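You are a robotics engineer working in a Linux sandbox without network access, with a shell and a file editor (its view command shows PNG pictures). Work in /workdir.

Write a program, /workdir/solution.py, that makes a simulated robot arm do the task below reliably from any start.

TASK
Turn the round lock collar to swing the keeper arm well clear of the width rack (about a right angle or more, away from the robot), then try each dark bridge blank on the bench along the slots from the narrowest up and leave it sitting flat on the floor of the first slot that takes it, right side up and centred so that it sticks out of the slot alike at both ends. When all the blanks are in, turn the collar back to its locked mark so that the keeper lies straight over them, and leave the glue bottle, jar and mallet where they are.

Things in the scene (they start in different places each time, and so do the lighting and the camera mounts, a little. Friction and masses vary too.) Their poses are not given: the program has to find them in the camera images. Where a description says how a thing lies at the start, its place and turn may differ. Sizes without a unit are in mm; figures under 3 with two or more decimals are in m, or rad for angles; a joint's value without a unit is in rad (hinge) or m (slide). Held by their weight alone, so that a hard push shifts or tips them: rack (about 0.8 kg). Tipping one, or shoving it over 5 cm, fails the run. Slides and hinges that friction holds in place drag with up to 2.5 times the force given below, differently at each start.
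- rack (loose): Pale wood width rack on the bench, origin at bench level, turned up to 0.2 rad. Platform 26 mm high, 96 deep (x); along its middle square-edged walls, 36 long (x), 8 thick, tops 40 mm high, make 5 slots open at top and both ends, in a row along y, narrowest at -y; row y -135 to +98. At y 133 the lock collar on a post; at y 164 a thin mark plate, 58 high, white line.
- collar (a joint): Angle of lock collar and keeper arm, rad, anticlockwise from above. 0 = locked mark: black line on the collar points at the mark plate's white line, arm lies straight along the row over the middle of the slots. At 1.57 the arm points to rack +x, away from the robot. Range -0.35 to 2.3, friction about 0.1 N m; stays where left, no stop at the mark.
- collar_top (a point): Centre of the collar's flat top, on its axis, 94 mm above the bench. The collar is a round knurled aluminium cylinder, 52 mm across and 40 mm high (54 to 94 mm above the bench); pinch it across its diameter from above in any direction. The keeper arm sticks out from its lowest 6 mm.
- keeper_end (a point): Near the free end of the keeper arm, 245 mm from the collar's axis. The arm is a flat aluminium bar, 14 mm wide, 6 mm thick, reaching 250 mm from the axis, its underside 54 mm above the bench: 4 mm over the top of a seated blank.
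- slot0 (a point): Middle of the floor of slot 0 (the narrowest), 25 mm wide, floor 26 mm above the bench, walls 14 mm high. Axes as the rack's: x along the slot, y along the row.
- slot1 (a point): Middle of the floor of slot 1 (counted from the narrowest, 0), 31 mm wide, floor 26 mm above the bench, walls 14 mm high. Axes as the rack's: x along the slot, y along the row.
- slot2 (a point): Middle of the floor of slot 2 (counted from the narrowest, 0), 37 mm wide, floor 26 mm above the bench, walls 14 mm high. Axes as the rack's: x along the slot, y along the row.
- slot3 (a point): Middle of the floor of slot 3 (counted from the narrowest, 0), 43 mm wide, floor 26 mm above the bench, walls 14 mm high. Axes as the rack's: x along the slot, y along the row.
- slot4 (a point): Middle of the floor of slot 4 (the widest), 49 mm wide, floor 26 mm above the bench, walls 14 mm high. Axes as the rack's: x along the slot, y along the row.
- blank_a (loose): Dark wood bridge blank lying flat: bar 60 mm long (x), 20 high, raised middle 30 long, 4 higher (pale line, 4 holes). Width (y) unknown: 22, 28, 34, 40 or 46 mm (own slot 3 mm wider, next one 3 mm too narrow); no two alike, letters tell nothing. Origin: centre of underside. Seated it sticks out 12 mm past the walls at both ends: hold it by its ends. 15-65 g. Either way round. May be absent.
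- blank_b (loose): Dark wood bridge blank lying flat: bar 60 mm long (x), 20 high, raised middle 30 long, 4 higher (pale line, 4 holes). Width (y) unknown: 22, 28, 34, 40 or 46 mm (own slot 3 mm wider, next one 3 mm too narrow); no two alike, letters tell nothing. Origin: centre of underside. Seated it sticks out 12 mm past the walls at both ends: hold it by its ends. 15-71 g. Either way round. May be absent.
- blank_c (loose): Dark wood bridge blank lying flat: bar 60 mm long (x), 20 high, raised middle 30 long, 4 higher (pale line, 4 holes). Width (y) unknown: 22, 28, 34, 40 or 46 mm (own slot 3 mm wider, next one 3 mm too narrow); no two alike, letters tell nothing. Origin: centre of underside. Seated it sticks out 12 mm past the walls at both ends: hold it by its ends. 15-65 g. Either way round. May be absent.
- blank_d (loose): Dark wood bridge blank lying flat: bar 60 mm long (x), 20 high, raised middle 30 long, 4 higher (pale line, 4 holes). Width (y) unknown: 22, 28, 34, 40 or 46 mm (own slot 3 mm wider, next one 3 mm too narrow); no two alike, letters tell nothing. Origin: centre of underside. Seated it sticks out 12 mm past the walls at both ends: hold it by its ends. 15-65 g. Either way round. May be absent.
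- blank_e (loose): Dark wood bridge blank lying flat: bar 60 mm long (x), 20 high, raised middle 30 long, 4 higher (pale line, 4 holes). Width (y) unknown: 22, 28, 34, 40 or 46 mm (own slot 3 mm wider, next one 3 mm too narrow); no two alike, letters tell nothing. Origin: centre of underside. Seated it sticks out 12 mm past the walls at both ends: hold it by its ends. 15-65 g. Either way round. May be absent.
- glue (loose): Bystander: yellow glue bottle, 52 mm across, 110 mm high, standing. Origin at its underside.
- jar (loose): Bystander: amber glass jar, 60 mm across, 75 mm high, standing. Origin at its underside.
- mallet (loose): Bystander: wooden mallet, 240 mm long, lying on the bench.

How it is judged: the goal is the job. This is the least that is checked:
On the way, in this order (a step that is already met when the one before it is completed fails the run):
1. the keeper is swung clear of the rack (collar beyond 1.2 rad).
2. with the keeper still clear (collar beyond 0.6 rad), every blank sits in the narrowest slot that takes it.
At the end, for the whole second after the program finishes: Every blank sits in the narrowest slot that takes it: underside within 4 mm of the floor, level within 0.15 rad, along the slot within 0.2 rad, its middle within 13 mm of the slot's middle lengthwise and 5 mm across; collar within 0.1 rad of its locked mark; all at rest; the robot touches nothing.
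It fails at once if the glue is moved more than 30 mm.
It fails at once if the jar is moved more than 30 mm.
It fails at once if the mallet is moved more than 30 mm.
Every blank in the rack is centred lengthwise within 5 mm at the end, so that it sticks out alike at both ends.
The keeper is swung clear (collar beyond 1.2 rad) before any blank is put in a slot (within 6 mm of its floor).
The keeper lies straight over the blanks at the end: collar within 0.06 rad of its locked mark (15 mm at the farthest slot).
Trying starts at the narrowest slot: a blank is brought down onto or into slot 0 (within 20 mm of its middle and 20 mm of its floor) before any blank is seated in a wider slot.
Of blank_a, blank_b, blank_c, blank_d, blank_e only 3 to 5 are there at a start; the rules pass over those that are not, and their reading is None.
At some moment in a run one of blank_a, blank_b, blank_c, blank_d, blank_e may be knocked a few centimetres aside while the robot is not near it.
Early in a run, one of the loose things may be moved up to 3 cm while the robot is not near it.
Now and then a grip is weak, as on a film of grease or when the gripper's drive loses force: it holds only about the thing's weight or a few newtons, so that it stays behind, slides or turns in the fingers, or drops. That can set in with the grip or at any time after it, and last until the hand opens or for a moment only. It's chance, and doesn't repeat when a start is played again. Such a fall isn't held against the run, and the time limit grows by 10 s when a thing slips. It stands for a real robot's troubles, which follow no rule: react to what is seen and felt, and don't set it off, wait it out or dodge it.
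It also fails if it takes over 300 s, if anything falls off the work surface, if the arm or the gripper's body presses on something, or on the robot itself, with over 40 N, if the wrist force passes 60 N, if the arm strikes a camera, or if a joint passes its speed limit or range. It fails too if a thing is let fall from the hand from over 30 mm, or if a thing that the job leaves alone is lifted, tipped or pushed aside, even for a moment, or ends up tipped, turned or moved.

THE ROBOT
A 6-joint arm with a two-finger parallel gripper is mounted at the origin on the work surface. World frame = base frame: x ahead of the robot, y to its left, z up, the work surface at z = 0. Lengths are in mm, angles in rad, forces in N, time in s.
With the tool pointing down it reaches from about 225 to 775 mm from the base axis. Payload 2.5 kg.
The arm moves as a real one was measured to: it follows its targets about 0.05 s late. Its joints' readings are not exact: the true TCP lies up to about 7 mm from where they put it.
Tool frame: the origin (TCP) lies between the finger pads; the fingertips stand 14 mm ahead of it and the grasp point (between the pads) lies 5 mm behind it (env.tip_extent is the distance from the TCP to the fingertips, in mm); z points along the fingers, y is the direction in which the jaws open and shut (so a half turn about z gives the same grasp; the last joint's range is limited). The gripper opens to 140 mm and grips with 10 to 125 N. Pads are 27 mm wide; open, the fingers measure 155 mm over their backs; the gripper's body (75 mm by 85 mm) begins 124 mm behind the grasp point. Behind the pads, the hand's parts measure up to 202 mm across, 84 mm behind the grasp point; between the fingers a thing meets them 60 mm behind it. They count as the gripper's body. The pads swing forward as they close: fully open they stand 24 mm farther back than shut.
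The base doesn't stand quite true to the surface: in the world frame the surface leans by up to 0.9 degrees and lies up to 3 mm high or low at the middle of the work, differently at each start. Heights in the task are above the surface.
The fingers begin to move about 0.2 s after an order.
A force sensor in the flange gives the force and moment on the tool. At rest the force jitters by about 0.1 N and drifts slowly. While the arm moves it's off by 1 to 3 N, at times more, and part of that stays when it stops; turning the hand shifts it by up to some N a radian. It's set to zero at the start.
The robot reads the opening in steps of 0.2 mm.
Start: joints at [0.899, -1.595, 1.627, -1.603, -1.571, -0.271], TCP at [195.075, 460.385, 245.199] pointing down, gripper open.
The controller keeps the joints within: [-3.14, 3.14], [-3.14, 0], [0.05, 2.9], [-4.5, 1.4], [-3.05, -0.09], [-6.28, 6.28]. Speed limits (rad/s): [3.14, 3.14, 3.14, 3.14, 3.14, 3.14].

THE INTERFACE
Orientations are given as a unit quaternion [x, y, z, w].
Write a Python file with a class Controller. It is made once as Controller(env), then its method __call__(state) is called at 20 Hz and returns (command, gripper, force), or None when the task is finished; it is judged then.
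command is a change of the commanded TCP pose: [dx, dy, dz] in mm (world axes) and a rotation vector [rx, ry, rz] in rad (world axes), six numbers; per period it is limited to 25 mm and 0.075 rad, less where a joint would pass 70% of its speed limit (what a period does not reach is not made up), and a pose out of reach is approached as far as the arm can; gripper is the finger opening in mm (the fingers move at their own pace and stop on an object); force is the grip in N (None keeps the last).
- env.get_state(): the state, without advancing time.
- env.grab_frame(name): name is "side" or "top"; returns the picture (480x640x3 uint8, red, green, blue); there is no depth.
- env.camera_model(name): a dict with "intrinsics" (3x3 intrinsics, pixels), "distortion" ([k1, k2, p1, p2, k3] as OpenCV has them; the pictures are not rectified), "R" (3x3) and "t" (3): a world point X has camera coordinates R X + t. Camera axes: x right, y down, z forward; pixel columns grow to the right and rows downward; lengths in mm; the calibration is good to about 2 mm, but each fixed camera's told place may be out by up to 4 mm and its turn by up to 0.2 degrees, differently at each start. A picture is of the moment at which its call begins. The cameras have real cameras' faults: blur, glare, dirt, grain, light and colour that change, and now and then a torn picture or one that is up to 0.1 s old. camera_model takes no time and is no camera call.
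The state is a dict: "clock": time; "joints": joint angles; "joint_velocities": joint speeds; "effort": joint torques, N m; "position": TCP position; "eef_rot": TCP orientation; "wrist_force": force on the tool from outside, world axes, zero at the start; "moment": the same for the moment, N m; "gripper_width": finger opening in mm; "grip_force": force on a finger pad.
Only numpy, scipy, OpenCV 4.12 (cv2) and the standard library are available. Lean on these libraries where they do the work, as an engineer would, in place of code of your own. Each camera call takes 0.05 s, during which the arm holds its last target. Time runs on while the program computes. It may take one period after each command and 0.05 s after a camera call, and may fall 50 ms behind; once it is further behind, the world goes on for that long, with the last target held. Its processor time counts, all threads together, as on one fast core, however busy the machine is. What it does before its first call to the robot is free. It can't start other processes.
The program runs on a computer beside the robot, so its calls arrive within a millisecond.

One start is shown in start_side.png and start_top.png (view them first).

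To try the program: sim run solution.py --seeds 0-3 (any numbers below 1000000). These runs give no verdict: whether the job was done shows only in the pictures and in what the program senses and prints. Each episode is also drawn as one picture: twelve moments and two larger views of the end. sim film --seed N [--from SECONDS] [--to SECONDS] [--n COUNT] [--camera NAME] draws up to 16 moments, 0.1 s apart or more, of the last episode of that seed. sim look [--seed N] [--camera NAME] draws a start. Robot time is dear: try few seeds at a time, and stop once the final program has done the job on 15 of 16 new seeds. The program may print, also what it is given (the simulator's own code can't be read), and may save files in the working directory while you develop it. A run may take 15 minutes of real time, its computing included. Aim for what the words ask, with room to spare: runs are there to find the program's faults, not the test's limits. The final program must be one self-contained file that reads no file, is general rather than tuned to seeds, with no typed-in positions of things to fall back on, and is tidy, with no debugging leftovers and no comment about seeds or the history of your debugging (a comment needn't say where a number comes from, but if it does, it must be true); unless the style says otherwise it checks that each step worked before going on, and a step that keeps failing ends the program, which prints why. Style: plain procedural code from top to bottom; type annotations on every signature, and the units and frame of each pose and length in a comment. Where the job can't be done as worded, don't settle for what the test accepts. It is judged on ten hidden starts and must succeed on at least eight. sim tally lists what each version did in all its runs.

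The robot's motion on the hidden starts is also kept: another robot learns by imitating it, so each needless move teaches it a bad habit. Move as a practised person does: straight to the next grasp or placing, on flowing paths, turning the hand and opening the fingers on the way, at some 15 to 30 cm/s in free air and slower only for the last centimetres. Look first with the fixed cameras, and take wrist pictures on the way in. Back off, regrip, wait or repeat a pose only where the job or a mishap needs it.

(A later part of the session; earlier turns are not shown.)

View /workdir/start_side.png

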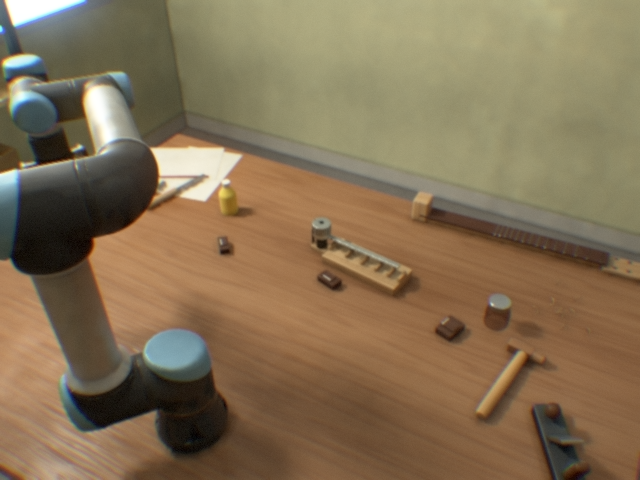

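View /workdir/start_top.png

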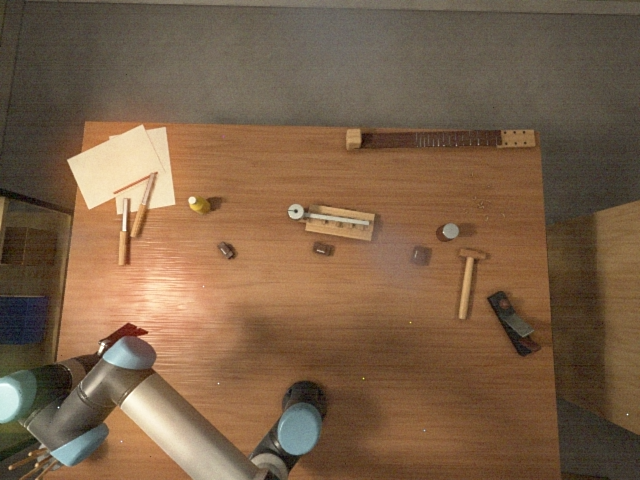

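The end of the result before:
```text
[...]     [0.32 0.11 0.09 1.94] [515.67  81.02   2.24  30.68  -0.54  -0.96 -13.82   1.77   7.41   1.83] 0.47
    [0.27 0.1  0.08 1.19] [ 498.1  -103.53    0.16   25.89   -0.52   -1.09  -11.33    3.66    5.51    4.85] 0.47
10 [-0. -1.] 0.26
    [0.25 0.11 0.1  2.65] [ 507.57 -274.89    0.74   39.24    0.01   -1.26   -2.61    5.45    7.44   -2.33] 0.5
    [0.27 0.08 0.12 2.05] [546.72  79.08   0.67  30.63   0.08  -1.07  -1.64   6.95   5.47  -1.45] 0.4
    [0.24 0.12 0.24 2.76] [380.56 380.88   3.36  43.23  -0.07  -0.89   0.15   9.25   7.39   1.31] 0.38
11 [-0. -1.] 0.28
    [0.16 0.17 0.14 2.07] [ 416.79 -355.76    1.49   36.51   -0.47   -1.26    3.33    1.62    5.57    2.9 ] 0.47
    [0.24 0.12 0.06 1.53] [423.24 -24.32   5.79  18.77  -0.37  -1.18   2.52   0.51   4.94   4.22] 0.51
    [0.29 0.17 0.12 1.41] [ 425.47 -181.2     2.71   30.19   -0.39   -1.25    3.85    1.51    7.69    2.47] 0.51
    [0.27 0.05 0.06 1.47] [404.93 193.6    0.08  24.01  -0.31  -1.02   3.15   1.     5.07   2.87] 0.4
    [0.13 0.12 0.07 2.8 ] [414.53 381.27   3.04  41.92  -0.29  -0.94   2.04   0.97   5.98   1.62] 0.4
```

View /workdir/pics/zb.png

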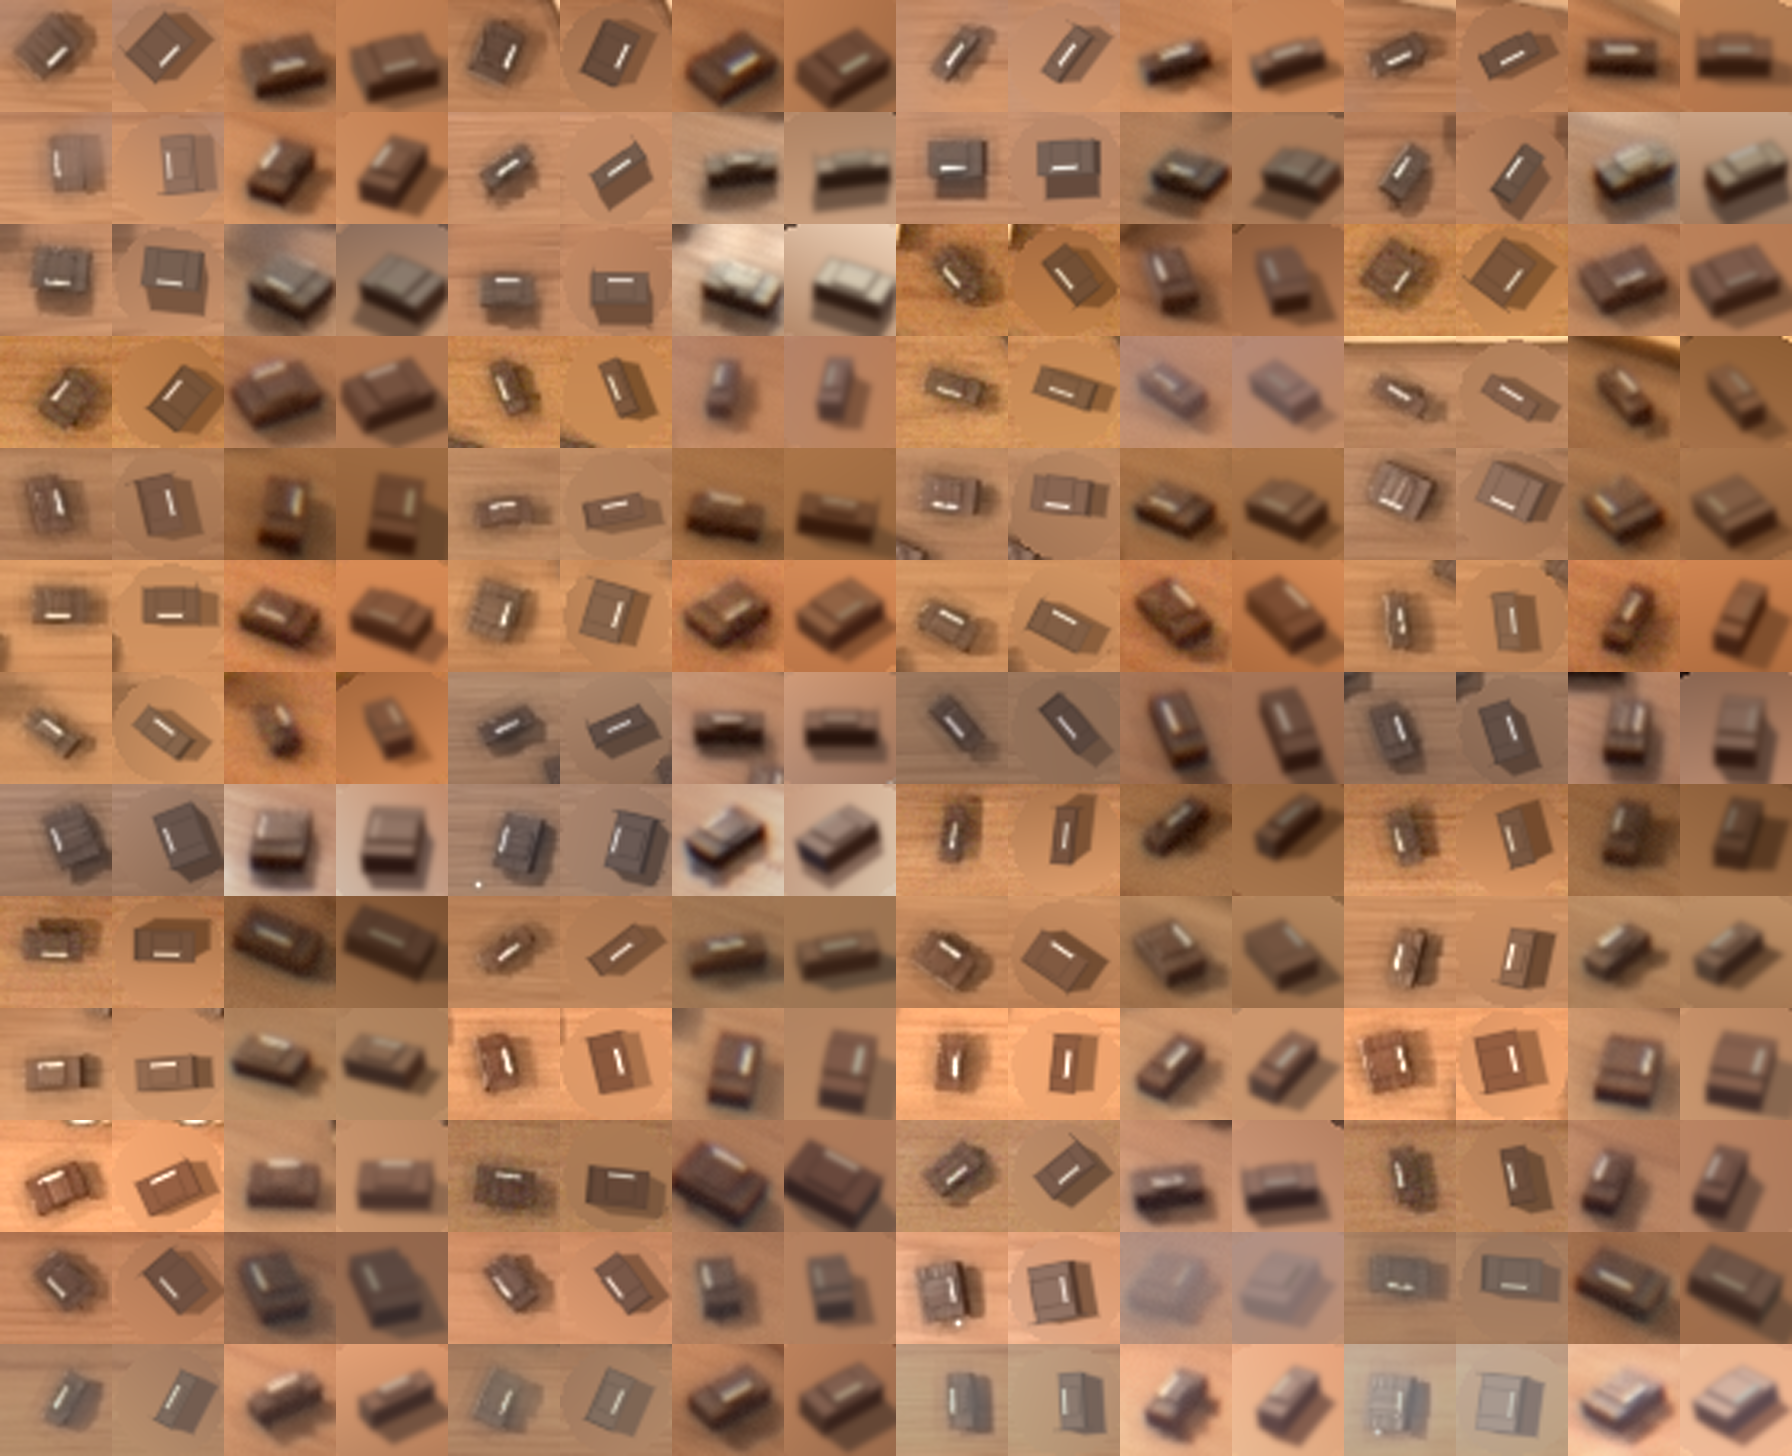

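```bash
cd /workdir; cat > exp_tail.py <<'E'

import pickle
from scipy.spatial.transform import Rotation
class Controller:
    def __init__(s,env):
        s.env=env; s.g=s.run(); s.log=[]; s.tag=''; s.pics={}
    def __call__(s,st):
        s.st=st; s.log.append((s.tag,st,getattr(s,'p',np.zeros(4)).copy()))
        r=next(s.g,None)
        if r is None: pickle.dump((s.log,s.pics,s.env.camera_model('top'),s.env.camera_model('side')),open('data/exp_%.3f.pkl'%abs(s.env.camera_model('top')['t'][0]),'wb'))
        return r
    def step(s,q):
        d=q-s.p; s.p=np.array(q,float)
        return (np.array([*d[:3],0,0,d[3]]),s.open,s.force)
    def go(s,q,v=200):
        a=s.p.copy();q=np.array(q,float);n=int(max(np.linalg.norm((q-a)*(1,1,1,180))/v*1.5*20,4))
        for k in range(1,n+1):
            u=k/n; yield s.step(a+(q-a)*u*u*(3-2*u))
    def wait(s,n):
        for _ in range(n): yield s.step(s.p)
    def snap(s,name):
        s.pics[name]=([s.env.grab_frame('top') for _ in range(3)],[s.env.grab_frame('side') for _ in range(3)],s.st)
        return merge(s.pics[name][0])
    def rack(s,name):
        im=s.snap(name);cam=s.cam
        _,x,y,yaw,k,_,_=spot_rack(cam,im);p=[x,y,0,yaw,k,0,0,-135,97,48]
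        p=fit([cut(cam,im,np.vstack([l for l,_ in rack_layers(cam,p)]),5)],rack_layers,p,[10,10,0,.1,.1,1,1,0,0,0],6,RT)
        print(name,p.round(3),place(np.array([0,133,0.]),*p[:4]).round(2));return p,im
    def down(s,v,f,maxd):
        f0=s.st['wrist_force'][2]
        for _ in range(int(maxd/v*20)):
            if s.st['wrist_force'][2]-f0>f: break
            yield s.step(s.p-(0,0,v/20,0))
        yield from s.wait(8)
    def run(s):
        j=Rotation.from_quat(s.st['eef_rot']).as_matrix()[:,1]
        s.p=np.array([*s.st['position'],np.arctan2(j[1],j[0])]);s.open=80;s.force=30
        s.cam=make_camera('top',s.env.camera_model('top'))
        r,im=s.rack('start')
        B=[c for c in spot_lines(s.cam,im,0) if c[0]>.2 and c[4]>.15]
        c=place(np.array([0,133,0.]),*r[:4]);a=r[3]+r[4]
        s.tag='go';yield from s.go([c[0],c[1],140,a]);yield from s.go([c[0],c[1],88,a]);yield from s.wait(6)
        s.tag='close'
        for w in np.arange(80,44,-1.): s.open=w; yield from s.wait(1)
        yield from s.wait(8);s.snap('grip')
        s.tag='turn';yield from s.go([c[0],c[1],88,r[3]+1.6],150);yield from s.wait(8)
        s.tag='open';s.open=80;yield from s.wait(14)
        s.tag='go';yield from s.go(s.p+(0,0,60,0));yield from s.go([380,-300,150,0]);yield from s.wait(4)
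        r,im=s.rack('turned')
        yield from s.go([300,-200,100,0])
        for w in (0,60,80,110):
            s.open=w;s.tag='go';yield from s.go([300,-200,35,0]);yield from s.wait(25)
            s.tag='touch%d'%w;yield from s.down(20,4,60);print(w,s.st['position'],s.st['wrist_force'],s.st['gripper_width']);zt=s.st['position'][2]
            if w==80: z80=zt
        s.open=82;s.tag='go';yield from s.go([300,-200,120,0])
        b=min(B,key=lambda b:abs(b[2]));a=(b[3]+np.pi/2)%np.pi-np.pi/2
        im=s.pics['start'][0];im=merge(im);pa=cut(s.cam,im,drum(0,50,0,24)+(b[1],b[2],0),2)
        H=[]
        for sd in (0,np.pi):
          for w in (20,26,32,38,44):
            for an in np.arange(8)*np.pi/4:
              o=place(np.array([0,7-w/2,0]),b[1],b[2],0,a+sd);H.append(np.array([o[0],o[1],0,a+sd,w,np.cos(an),np.sin(an),0,0,7,2]))
        h=min(H,key=lambda p:misfit(pa,blank_layers,p,BT));h=fit([pa],blank_layers,h,[5,5,0,.2,6,.4,.4,0,0,0,0],5,BT);print(h.round(2))
        a=(h[3]+np.pi/2)%np.pi-np.pi/2
        yield from s.go([h[0],h[1],90,a]);s.snap('hover');yield from s.go([h[0],h[1],30,a]);s.tag='table';yield from s.down(20,4,40);z=s.st['position'][2];print('table',z)
        yield from s.go([h[0],h[1],z+7,a]);s.tag='grasp';s.open=40;s.force=40;yield from s.wait(16)
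        s.tag='carry';yield from s.go(s.p+(0,0,65,0));
        k=int(round((h[4]-20)/6));Y=[-114.5,-78.5,-36.5,11.5,65.5][k]
        for dy in (-7,-4.5,-2,0.5,3,5.5):
            q=place(np.array([0,Y+dy,0.]),*r[:4]);s.tag='carry'
            yield from s.go([q[0],q[1],z+7+55,r[3]]);yield from s.wait(3)
            if dy==-2: s.snap('over')
            s.tag='try%g'%dy;yield from s.down(25,3,40);print(dy,s.st['position'][2]-z-7,s.st['wrist_force'],s.st['moment'])
            s.tag='carry';yield from s.go([q[0],q[1],z+7+55,r[3]])
E
cat vis.py exp_tail.py > exp.py; sim run exp.py --seeds 0-2; ls pics data
```

```text
seed 0: ran (50.2 s, 0.1 s of it while the program computed)
  peaks (forces smoothed over 0.04 s; joint_speed as a share of its limit): {'wrist_N': 47.72, 'joint_speed': 0.35}
  printed:
    start [ 6.82242e+02 -9.78600e+01  0.00000e+00 -1.98000e-01 -5.40000e-02
     -2.90000e-02  7.50000e-02 -1.35000e+02  9.70000e+01  4.80000e+01] [708.46  32.53   0.  ]
    turned [ 6.80332e+02 -9.41120e+01  0.00000e+00 -2.44000e-01  1.64500e+00
     -3.40000e-02  1.70000e-01 -1.35000e+02  9.70000e+01  4.80000e+01] [712.41  34.96   0.  ]
    0 [ 300.19293121 -200.14477592   17.89292339] [-13.74238172  14.84181211  42.18587777] 0.0
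    60 [ 300.48812211 -200.23883603   14.98011202] [-13.91367747  13.54787125  40.16373146] 59.891
    80 [ 300.4904096  -200.24227683   11.94295238] [-14.63451979  13.26502473  38.71367942] 80.00200000000001
    110 [ 300.54095065 -200.27397673    4.9660315 ] [-16.71274944  13.53651759  40.52867405] 110.058
    [ 4.5369e+02 -8.7060e+01  0.0000e+00  2.3500e+00  4.3230e+01  9.0000e-02
     -1.2300e+00  0.0000e+00  0.0000e+00  7.0000e+00  2.0000e+00]
    table 12.735528379370638
    -7 41.2580520616188 [-8.57508169  2.91477056 15.85746103] [ 0.47868955  2.60328449 -0.18739888]
    -4.5 41.17931052192863 [-7.11257381  2.32079098 13.97862308] [ 0.3471069   2.23007722 -0.17014493]
    -2 27.60422700136425 [-10.94674091   1.72088928  17.23878122] [ 0.42056524  2.99087271 -0.03184898]
    0.5 41.18796912539386 [-7.3904022   0.66455034 14.12446245] [0.3389314  2.17740349 0.11682854]
    3 41.37832978751307 [-9.68348561  0.4590312  17.02838859] [0.369865   2.92381767 0.13489906]
    5.5 41.43951065995637 [-10.43029444   0.72784247  17.91728306] [0.41625773 3.0913605  0.13290413]
seed 1: stopped at 20.24 s: the force at the wrist passed 60 N (20.24 s)
  peaks (forces smoothed over 0.04 s; joint_speed as a share of its limit): {'wrist_N': 60.35, 'joint_speed': 0.27}
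  printed:
    start [ 6.34929e+02  6.39310e+01  0.00000e+00  1.75000e-01  1.89000e-01
      3.23000e-01 -1.90000e-02 -1.35000e+02  9.70000e+01  4.80000e+01] [611.83 194.91   0.  ]
    turned [ 5.80792e+02  7.65400e+01  0.00000e+00 -2.60000e-01  2.04400e+00
     -1.09000e+00 -9.53000e-01 -1.35000e+02  9.70000e+01  4.80000e+01] [615.02 205.06   0.  ]
seed 2: stopped at 21.27 s: the force at the wrist passed 60 N (21.27 s, 0.14 s of it while the program computed)
  peaks (forces smoothed over 0.04 s; joint_speed as a share of its limit): {'wrist_N': 61.72, 'joint_speed': 0.27}
  printed:
    start [ 6.54926e+02  8.35110e+01  0.00000e+00 -1.66000e-01  3.00000e-02
     -9.00000e-02  2.97000e-01 -1.35000e+02  9.70000e+01  4.80000e+01] [676.86 214.69   0.  ]
    turned [ 6.53054e+02  8.64680e+01  0.00000e+00 -2.14000e-01  1.64200e+00
     -1.78000e-01  5.25000e-01 -1.35000e+02  9.70000e+01  4.80000e+01] [681.29 216.44   0.  ]
seed 0 drawn, picture: /workdir/pics/film_17_0.png
seed 1 drawn, picture: /workdir/pics/film_17_1.png
seed 2 drawn, picture: /workdir/pics/film_17_2.png
3 run
data:
exp_70.680.pkl
s0.pkl
s1.pkl
s10.pkl
s11.pkl
s2.pkl
s3.pkl
s4.pkl
s5.pkl
s6.pkl
s7.pkl
s8.pkl
s9.pkl

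pics:
film_17_0.png
film_17_1.png
film_17_2.png
look_2.png
sides.png
tops.png
z.png
zb.png
```

```bash
cd /workdir; cat > l.py <<'E'
import pickle,numpy as np,sys
np.set_printoptions(precision=2,suppress=True,linewidth=200)
log,pics,_,_=pickle.load(open('data/exp_70.680.pkl','rb'))
def sh(tag,ev=1,a=0,b=None):
    L=[l for l in log if l[0]==tag][a:b:ev];print(tag)
    for t,s,p in L: print('%.2f'%s['clock'],p,s['position']-p[:3],s['wrist_force'],(s['moment']*1000).round(),'%.1f %.1f'%(s['gripper_width'],s['grip_force']))
sh('close',2,16);sh('turn',4);sh('open',2);sh('touch80',1,-16,-3);sh('grasp',2);sh('try-4.5',1,-20,-3)
E
python3 l.py
```

View /workdir/pics/film_17_1.png

```text
close
6.95 [708.46  32.53  88.    -0.25] [0.   0.01 0.01] [-1.12  0.38  0.13] [-10.  18.   1.] 68.1 0.0
7.05 [708.46  32.53  88.    -0.25] [ 0.  0. -0.] [-1.    0.2   0.09] [-3. 19. -5.] 66.1 0.0
7.15 [708.46  32.53  88.    -0.25] [-0.01  0.01  0.  ] [-1.19  0.26 -0.16] [-10.  25.   4.] 64.1 0.0
7.25 [708.46  32.53  88.    -0.25] [-0.   -0.01 -0.  ] [-1.16  0.27 -0.09] [-4. 23.  3.] 62.1 0.0
7.35 [708.46  32.53  88.    -0.25] [-0.    0.01 -0.  ] [-0.94  0.56  0.12] [-11.  20.   8.] 60.1 0.0
7.45 [708.46  32.53  88.    -0.25] [0.   0.   0.01] [-0.93  0.25  0.14] [-4. 16. -1.] 58.1 0.0
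7.55 [708.46  32.53  88.    -0.25] [-0.   -0.    0.01] [-1.11  0.34  0.16] [-11.  23.   3.] 56.1 0.0
7.65 [708.46  32.53  88.    -0.25] [-0.01  0.01 -0.01] [-1.02  0.24  0.09] [-7. 17.  3.] 53.9 0.0
7.75 [708.46  32.53  88.    -0.25] [ 0.02 -0.    0.02] [-1.06  0.39  0.08] [ -7. -21.   2.] 52.2 0.8
7.85 [708.46  32.53  88.    -0.25] [ 0.03 -0.01  0.21] [-2.35  0.4   1.86] [ -8. 319.  -7.] 50.8 22.0
7.95 [708.46  32.53  88.    -0.25] [0.03 0.   0.27] [-2.5   0.57  2.69] [ -9. 419. -14.] 50.4 29.6
8.05 [708.46  32.53  88.    -0.25] [ 0.04 -0.01  0.27] [-2.48  0.67  2.59] [ -6. 423.  -7.] 50.4 29.6
8.15 [708.46  32.53  88.    -0.25] [0.03 0.   0.27] [-2.55  0.67  2.82] [ -9. 425.  -9.] 50.4 29.6
8.25 [708.46  32.53  88.    -0.25] [ 0.04 -0.01  0.27] [-2.55  0.43  2.92] [ -5. 422. -16.] 50.4 29.6
turn
8.65 [708.46  32.53  88.    -0.25] [0.04 0.   0.28] [-2.55  0.34  2.67] [  0. 438. -76.] 50.4 29.7
8.85 [708.46  32.53  88.    -0.22] [-0.02  0.02  0.27] [-3.98  0.86  3.07] [  55.  707. -187.] 50.4 29.7
9.05 [708.46  32.53  88.    -0.15] [-0.14  0.06  0.29] [-6.27  0.41  4.34] [ 132. 1255. -193.] 50.4 29.8
9.25 [708.46  32.53  88.    -0.05] [-0.21  0.14  0.32] [-7.21  1.22  5.45] [ 279. 1545. -198.] 50.4 29.9
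9.45 [708.46  32.53  88.     0.08] [-0.21  0.2   0.36] [-8.24  1.51  5.96] [ 403. 1666. -210.] 50.4 29.9
9.65 [708.46  32.53  88.     0.23] [-0.21  0.24  0.4 ] [-9.03  0.56  6.36] [ 422. 1757. -208.] 50.4 29.9
9.85 [708.46  32.53  88.     0.39] [-0.19  0.2   0.44] [-10.08   0.65   6.78] [ 352. 1770. -217.] 50.4 29.9
10.05 [708.46  32.53  88.     0.55] [-0.16  0.15  0.45] [-10.97   0.15   6.03] [ 187. 1720. -216.] 50.4 30.0
10.25 [708.46  32.53  88.     0.72] [-0.21 -0.04  0.45] [-13.24  -2.29   7.14] [-280. 2118. -218.] 50.4 30.0
10.45 [708.46  32.53  88.     0.88] [-0.26 -0.33  0.49] [-13.66  -4.5    6.91] [-904. 2291. -214.] 50.4 30.0
10.65 [708.46  32.53  88.     1.03] [-0.24 -0.66  0.53] [-13.63  -8.03   7.85] [-1570.  2354.  -216.] 50.4 30.0
10.85 [708.46  32.53  88.     1.17] [-0.2  -0.95  0.56] [-14.19 -10.33   7.08] [-2138.  2240.  -219.] 50.4 30.0
11.05 [708.46  32.53  88.     1.28] [-0.13 -1.19  0.58] [-12.91 -12.08   7.03] [-2574.  2010.  -218.] 50.4 30.1
11.25 [708.46  32.53  88.     1.35] [-0.06 -1.33  0.6 ] [-12.89 -13.46   6.63] [-2814.  1765.  -219.] 50.4 30.1
11.45 [708.46  32.53  88.     1.4 ] [-0.   -1.39  0.6 ] [-12.37 -14.13   6.02] [-2865.  1593.  -213.] 50.4 30.1
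11.65 [708.46  32.53  88.     1.4 ] [ 0.02 -1.4   0.61] [-12.22 -13.91   6.39] [-2872.  1559.  -217.] 50.4 30.1
11.85 [708.46  32.53  88.     1.4 ] [ 0.01 -1.4   0.61] [-12.26 -14.1    6.35] [-2860.  1555.  -214.] 50.4 30.1
open
12.00 [708.46  32.53  88.     1.4 ] [ 0.01 -1.41  0.6 ] [-12.19 -14.02   6.4 ] [-2861.  1565.  -217.] 50.4 30.1
12.10 [708.46  32.53  88.     1.4 ] [ 0.01 -1.39  0.6 ] [-12.24 -14.2    6.17] [-2862.  1560.  -217.] 50.4 30.1
12.20 [708.46  32.53  88.     1.4 ] [ 0.02 -0.52  0.25] [-8.04 -6.4   0.21] [-187.  269.  -46.] 60.3 0.0
12.30 [708.46  32.53  88.     1.4 ] [ 0.   -0.06  0.04] [-8.32 -6.49  0.03] [-237.  256.  -59.] 79.8 0.0
12.40 [708.46  32.53  88.     1.4 ] [-0.   -0.    0.01] [-8.3  -6.56  0.27] [-245.  261.  -42.] 80.0 0.0
12.50 [708.46  32.53  88.     1.4 ] [-0.  0. -0.] [-8.11 -6.65  0.31] [-243.  270.  -45.] 80.0 0.0
12.60 [708.46  32.53  88.     1.4 ] [0.   0.01 0.01] [-7.99 -6.68  0.22] [-242.  267.  -44.] 80.0 0.0
touch80
26.75 [ 300. -200.   18.    0.] [0.   0.01 0.89] [-2.7  -0.29  0.2 ] [-36.  83.  13.] 80.0 0.0
26.80 [ 300. -200.   17.    0.] [-0.    0.    0.89] [-2.86 -0.23  0.38] [-35.  87.   2.] 80.0 0.0
26.85 [ 300. -200.   16.    0.] [-0.    0.    0.89] [-3.4  -0.05  0.32] [-41.  93.  17.] 80.0 0.0
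26.90 [ 300. -200.   15.    0.] [0.   0.01 0.89] [-3.08 -0.16  0.26] [-38.  93.  13.] 80.0 0.0
26.95 [ 300. -200.   14.    0.] [-0.    0.    0.89] [-2.96  0.02  0.26] [-20.  90.   8.] 80.0 0.0
27.00 [ 300. -200.   13.    0.] [-0.    0.    0.88] [-3.13  0.22  0.57] [-24.  87.   9.] 80.0 0.0
27.05 [ 300. -200.   12.    0.] [-0.01  0.    0.89] [-2.83 -0.03  0.33] [-30.  88.   9.] 80.0 0.0
27.10 [ 300. -200.   11.    0.] [ 0.18 -0.08  1.03] [-7.75  7.6  25.9 ] [2498.  802.  296.] 80.0 13.1
27.15 [ 300. -200.   11.    0.] [ 0.51 -0.24  0.87] [-15.59  14.38  44.79] [4987. 2671.  616.] 80.0 22.2
27.20 [ 300. -200.   11.    0.] [ 0.51 -0.25  0.91] [-15.62  13.83  41.69] [4801. 2733.  593.] 80.0 20.6
27.25 [ 300. -200.   11.    0.] [ 0.49 -0.25  0.93] [-14.84  13.33  39.52] [4599. 2638.  565.] 80.0 19.7
27.30 [ 300. -200.   11.    0.] [ 0.49 -0.25  0.94] [-14.71  13.25  39.04] [4542. 2609.  565.] 80.0 19.4
27.35 [ 300. -200.   11.    0.] [ 0.49 -0.24  0.94] [-14.63  13.01  38.78] [4521. 2606.  551.] 80.0 19.3
grasp
35.80 [453.69 -87.06  19.74  -0.79] [ 0.18 -0.08  0.01] [ 2.21 -0.96  0.4 ] [-65. -86.  -7.] 82.0 0.0
35.90 [453.69 -87.06  19.74  -0.79] [ 0.07 -0.02  0.1 ] [ 1.86 -1.04  0.11] [-61. -73.  -3.] 82.0 0.0
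36.00 [453.69 -87.06  19.74  -0.79] [ 0.01 -0.    0.02] [ 1.97 -1.02  0.05] [-62. -87. -11.] 72.0 0.0
36.10 [453.69 -87.06  19.74  -0.79] [ 0.24 -0.11  0.31] [ 1.51 -0.7   5.16] [ 21. 267. -12.] 58.1 40.5
36.20 [453.69 -87.06  19.74  -0.79] [ 0.24 -0.12  0.3 ] [ 1.53 -0.75  5.84] [133. 281.  -9.] 58.1 40.6
36.30 [453.69 -87.06  19.74  -0.79] [ 0.23 -0.11  0.31] [ 1.5  -0.48  5.71] [139. 274.  -7.] 58.1 40.6
36.40 [453.69 -87.06  19.74  -0.79] [ 0.23 -0.11  0.3 ] [ 1.67 -0.57  5.68] [128. 281. -11.] 58.1 40.6
36.50 [453.69 -87.06  19.74  -0.79] [ 0.24 -0.11  0.3 ] [ 1.6  -0.48  5.78] [137. 289. -12.] 58.1 40.6
try-4.5
40.70 [695.05 -34.91  73.49  -0.24] [0.04 0.02 0.97] [-1.06  0.01  0.29] [-10.  23.   8.] 58.1 40.2
40.75 [695.05 -34.91  72.24  -0.24] [0.07 0.   1.22] [-1.25  0.11 -0.2 ] [-9. 26.  5.] 58.1 40.2
40.80 [695.05 -34.91  70.99  -0.24] [ 0.   -0.    1.14] [-1.29  0.25 -0.44] [ 9. 22.  4.] 58.1 40.2
40.85 [695.05 -34.91  69.74  -0.24] [-0.03  0.01  1.08] [-1.46  0.44 -0.31] [-6. 31. 10.] 58.1 40.2
40.90 [695.05 -34.91  68.49  -0.24] [-0.04  0.    1.06] [-1.22  0.23  0.06] [-11.  41.  11.] 58.1 40.2
40.95 [695.05 -34.91  67.24  -0.24] [-0.04  0.01  1.05] [-1.47  0.04 -0.25] [-5. 34. -1.] 58.1 40.2
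41.00 [695.05 -34.91  65.99  -0.24] [-0.04  0.01  1.04] [-1.37  0.17 -0.24] [-14.  32.   2.] 58.1 40.2
41.05 [695.05 -34.91  64.74  -0.24] [-0.03  0.01  1.05] [-1.19  0.04 -0.24] [-3. 23. 12.] 58.1 40.2
41.10 [695.05 -34.91  63.49  -0.24] [-0.04  0.02  1.05] [-1.27  0.18 -0.01] [-8. 27.  3.] 58.1 40.2
41.15 [695.05 -34.91  62.24  -0.24] [-0.03  0.02  1.05] [-1.24  0.32  0.01] [-12.  18.  14.] 58.1 40.2
41.20 [695.05 -34.91  60.99  -0.24] [-0.04  0.02  1.05] [-1.16  0.35 -0.22] [-18.  27.   9.] 58.1 40.2
41.25 [695.05 -34.91  59.74  -0.24] [0.06 0.03 1.23] [-5.26  2.3  12.91] [ 362. 1585. -114.] 58.1 41.3
41.30 [695.05 -34.91  59.74  -0.24] [0.16 0.05 1.03] [-7.81  2.85 17.28] [ 399. 2510. -186.] 58.1 41.6
41.35 [695.05 -34.91  59.74  -0.24] [0.16 0.04 1.11] [-7.29  2.31 14.7 ] [ 356. 2319. -181.] 58.1 41.5
41.40 [695.05 -34.91  59.74  -0.24] [0.15 0.04 1.15] [-7.13  2.16 14.34] [ 347. 2257. -173.] 58.1 41.4
41.45 [695.05 -34.91  59.74  -0.24] [0.16 0.05 1.16] [-7.03  2.23 14.25] [ 341. 2232. -164.] 58.1 41.4
41.50 [695.05 -34.91  59.74  -0.24] [0.16 0.05 1.16] [-7.18  2.32 13.96] [ 346. 2235. -167.] 58.1 41.4
```

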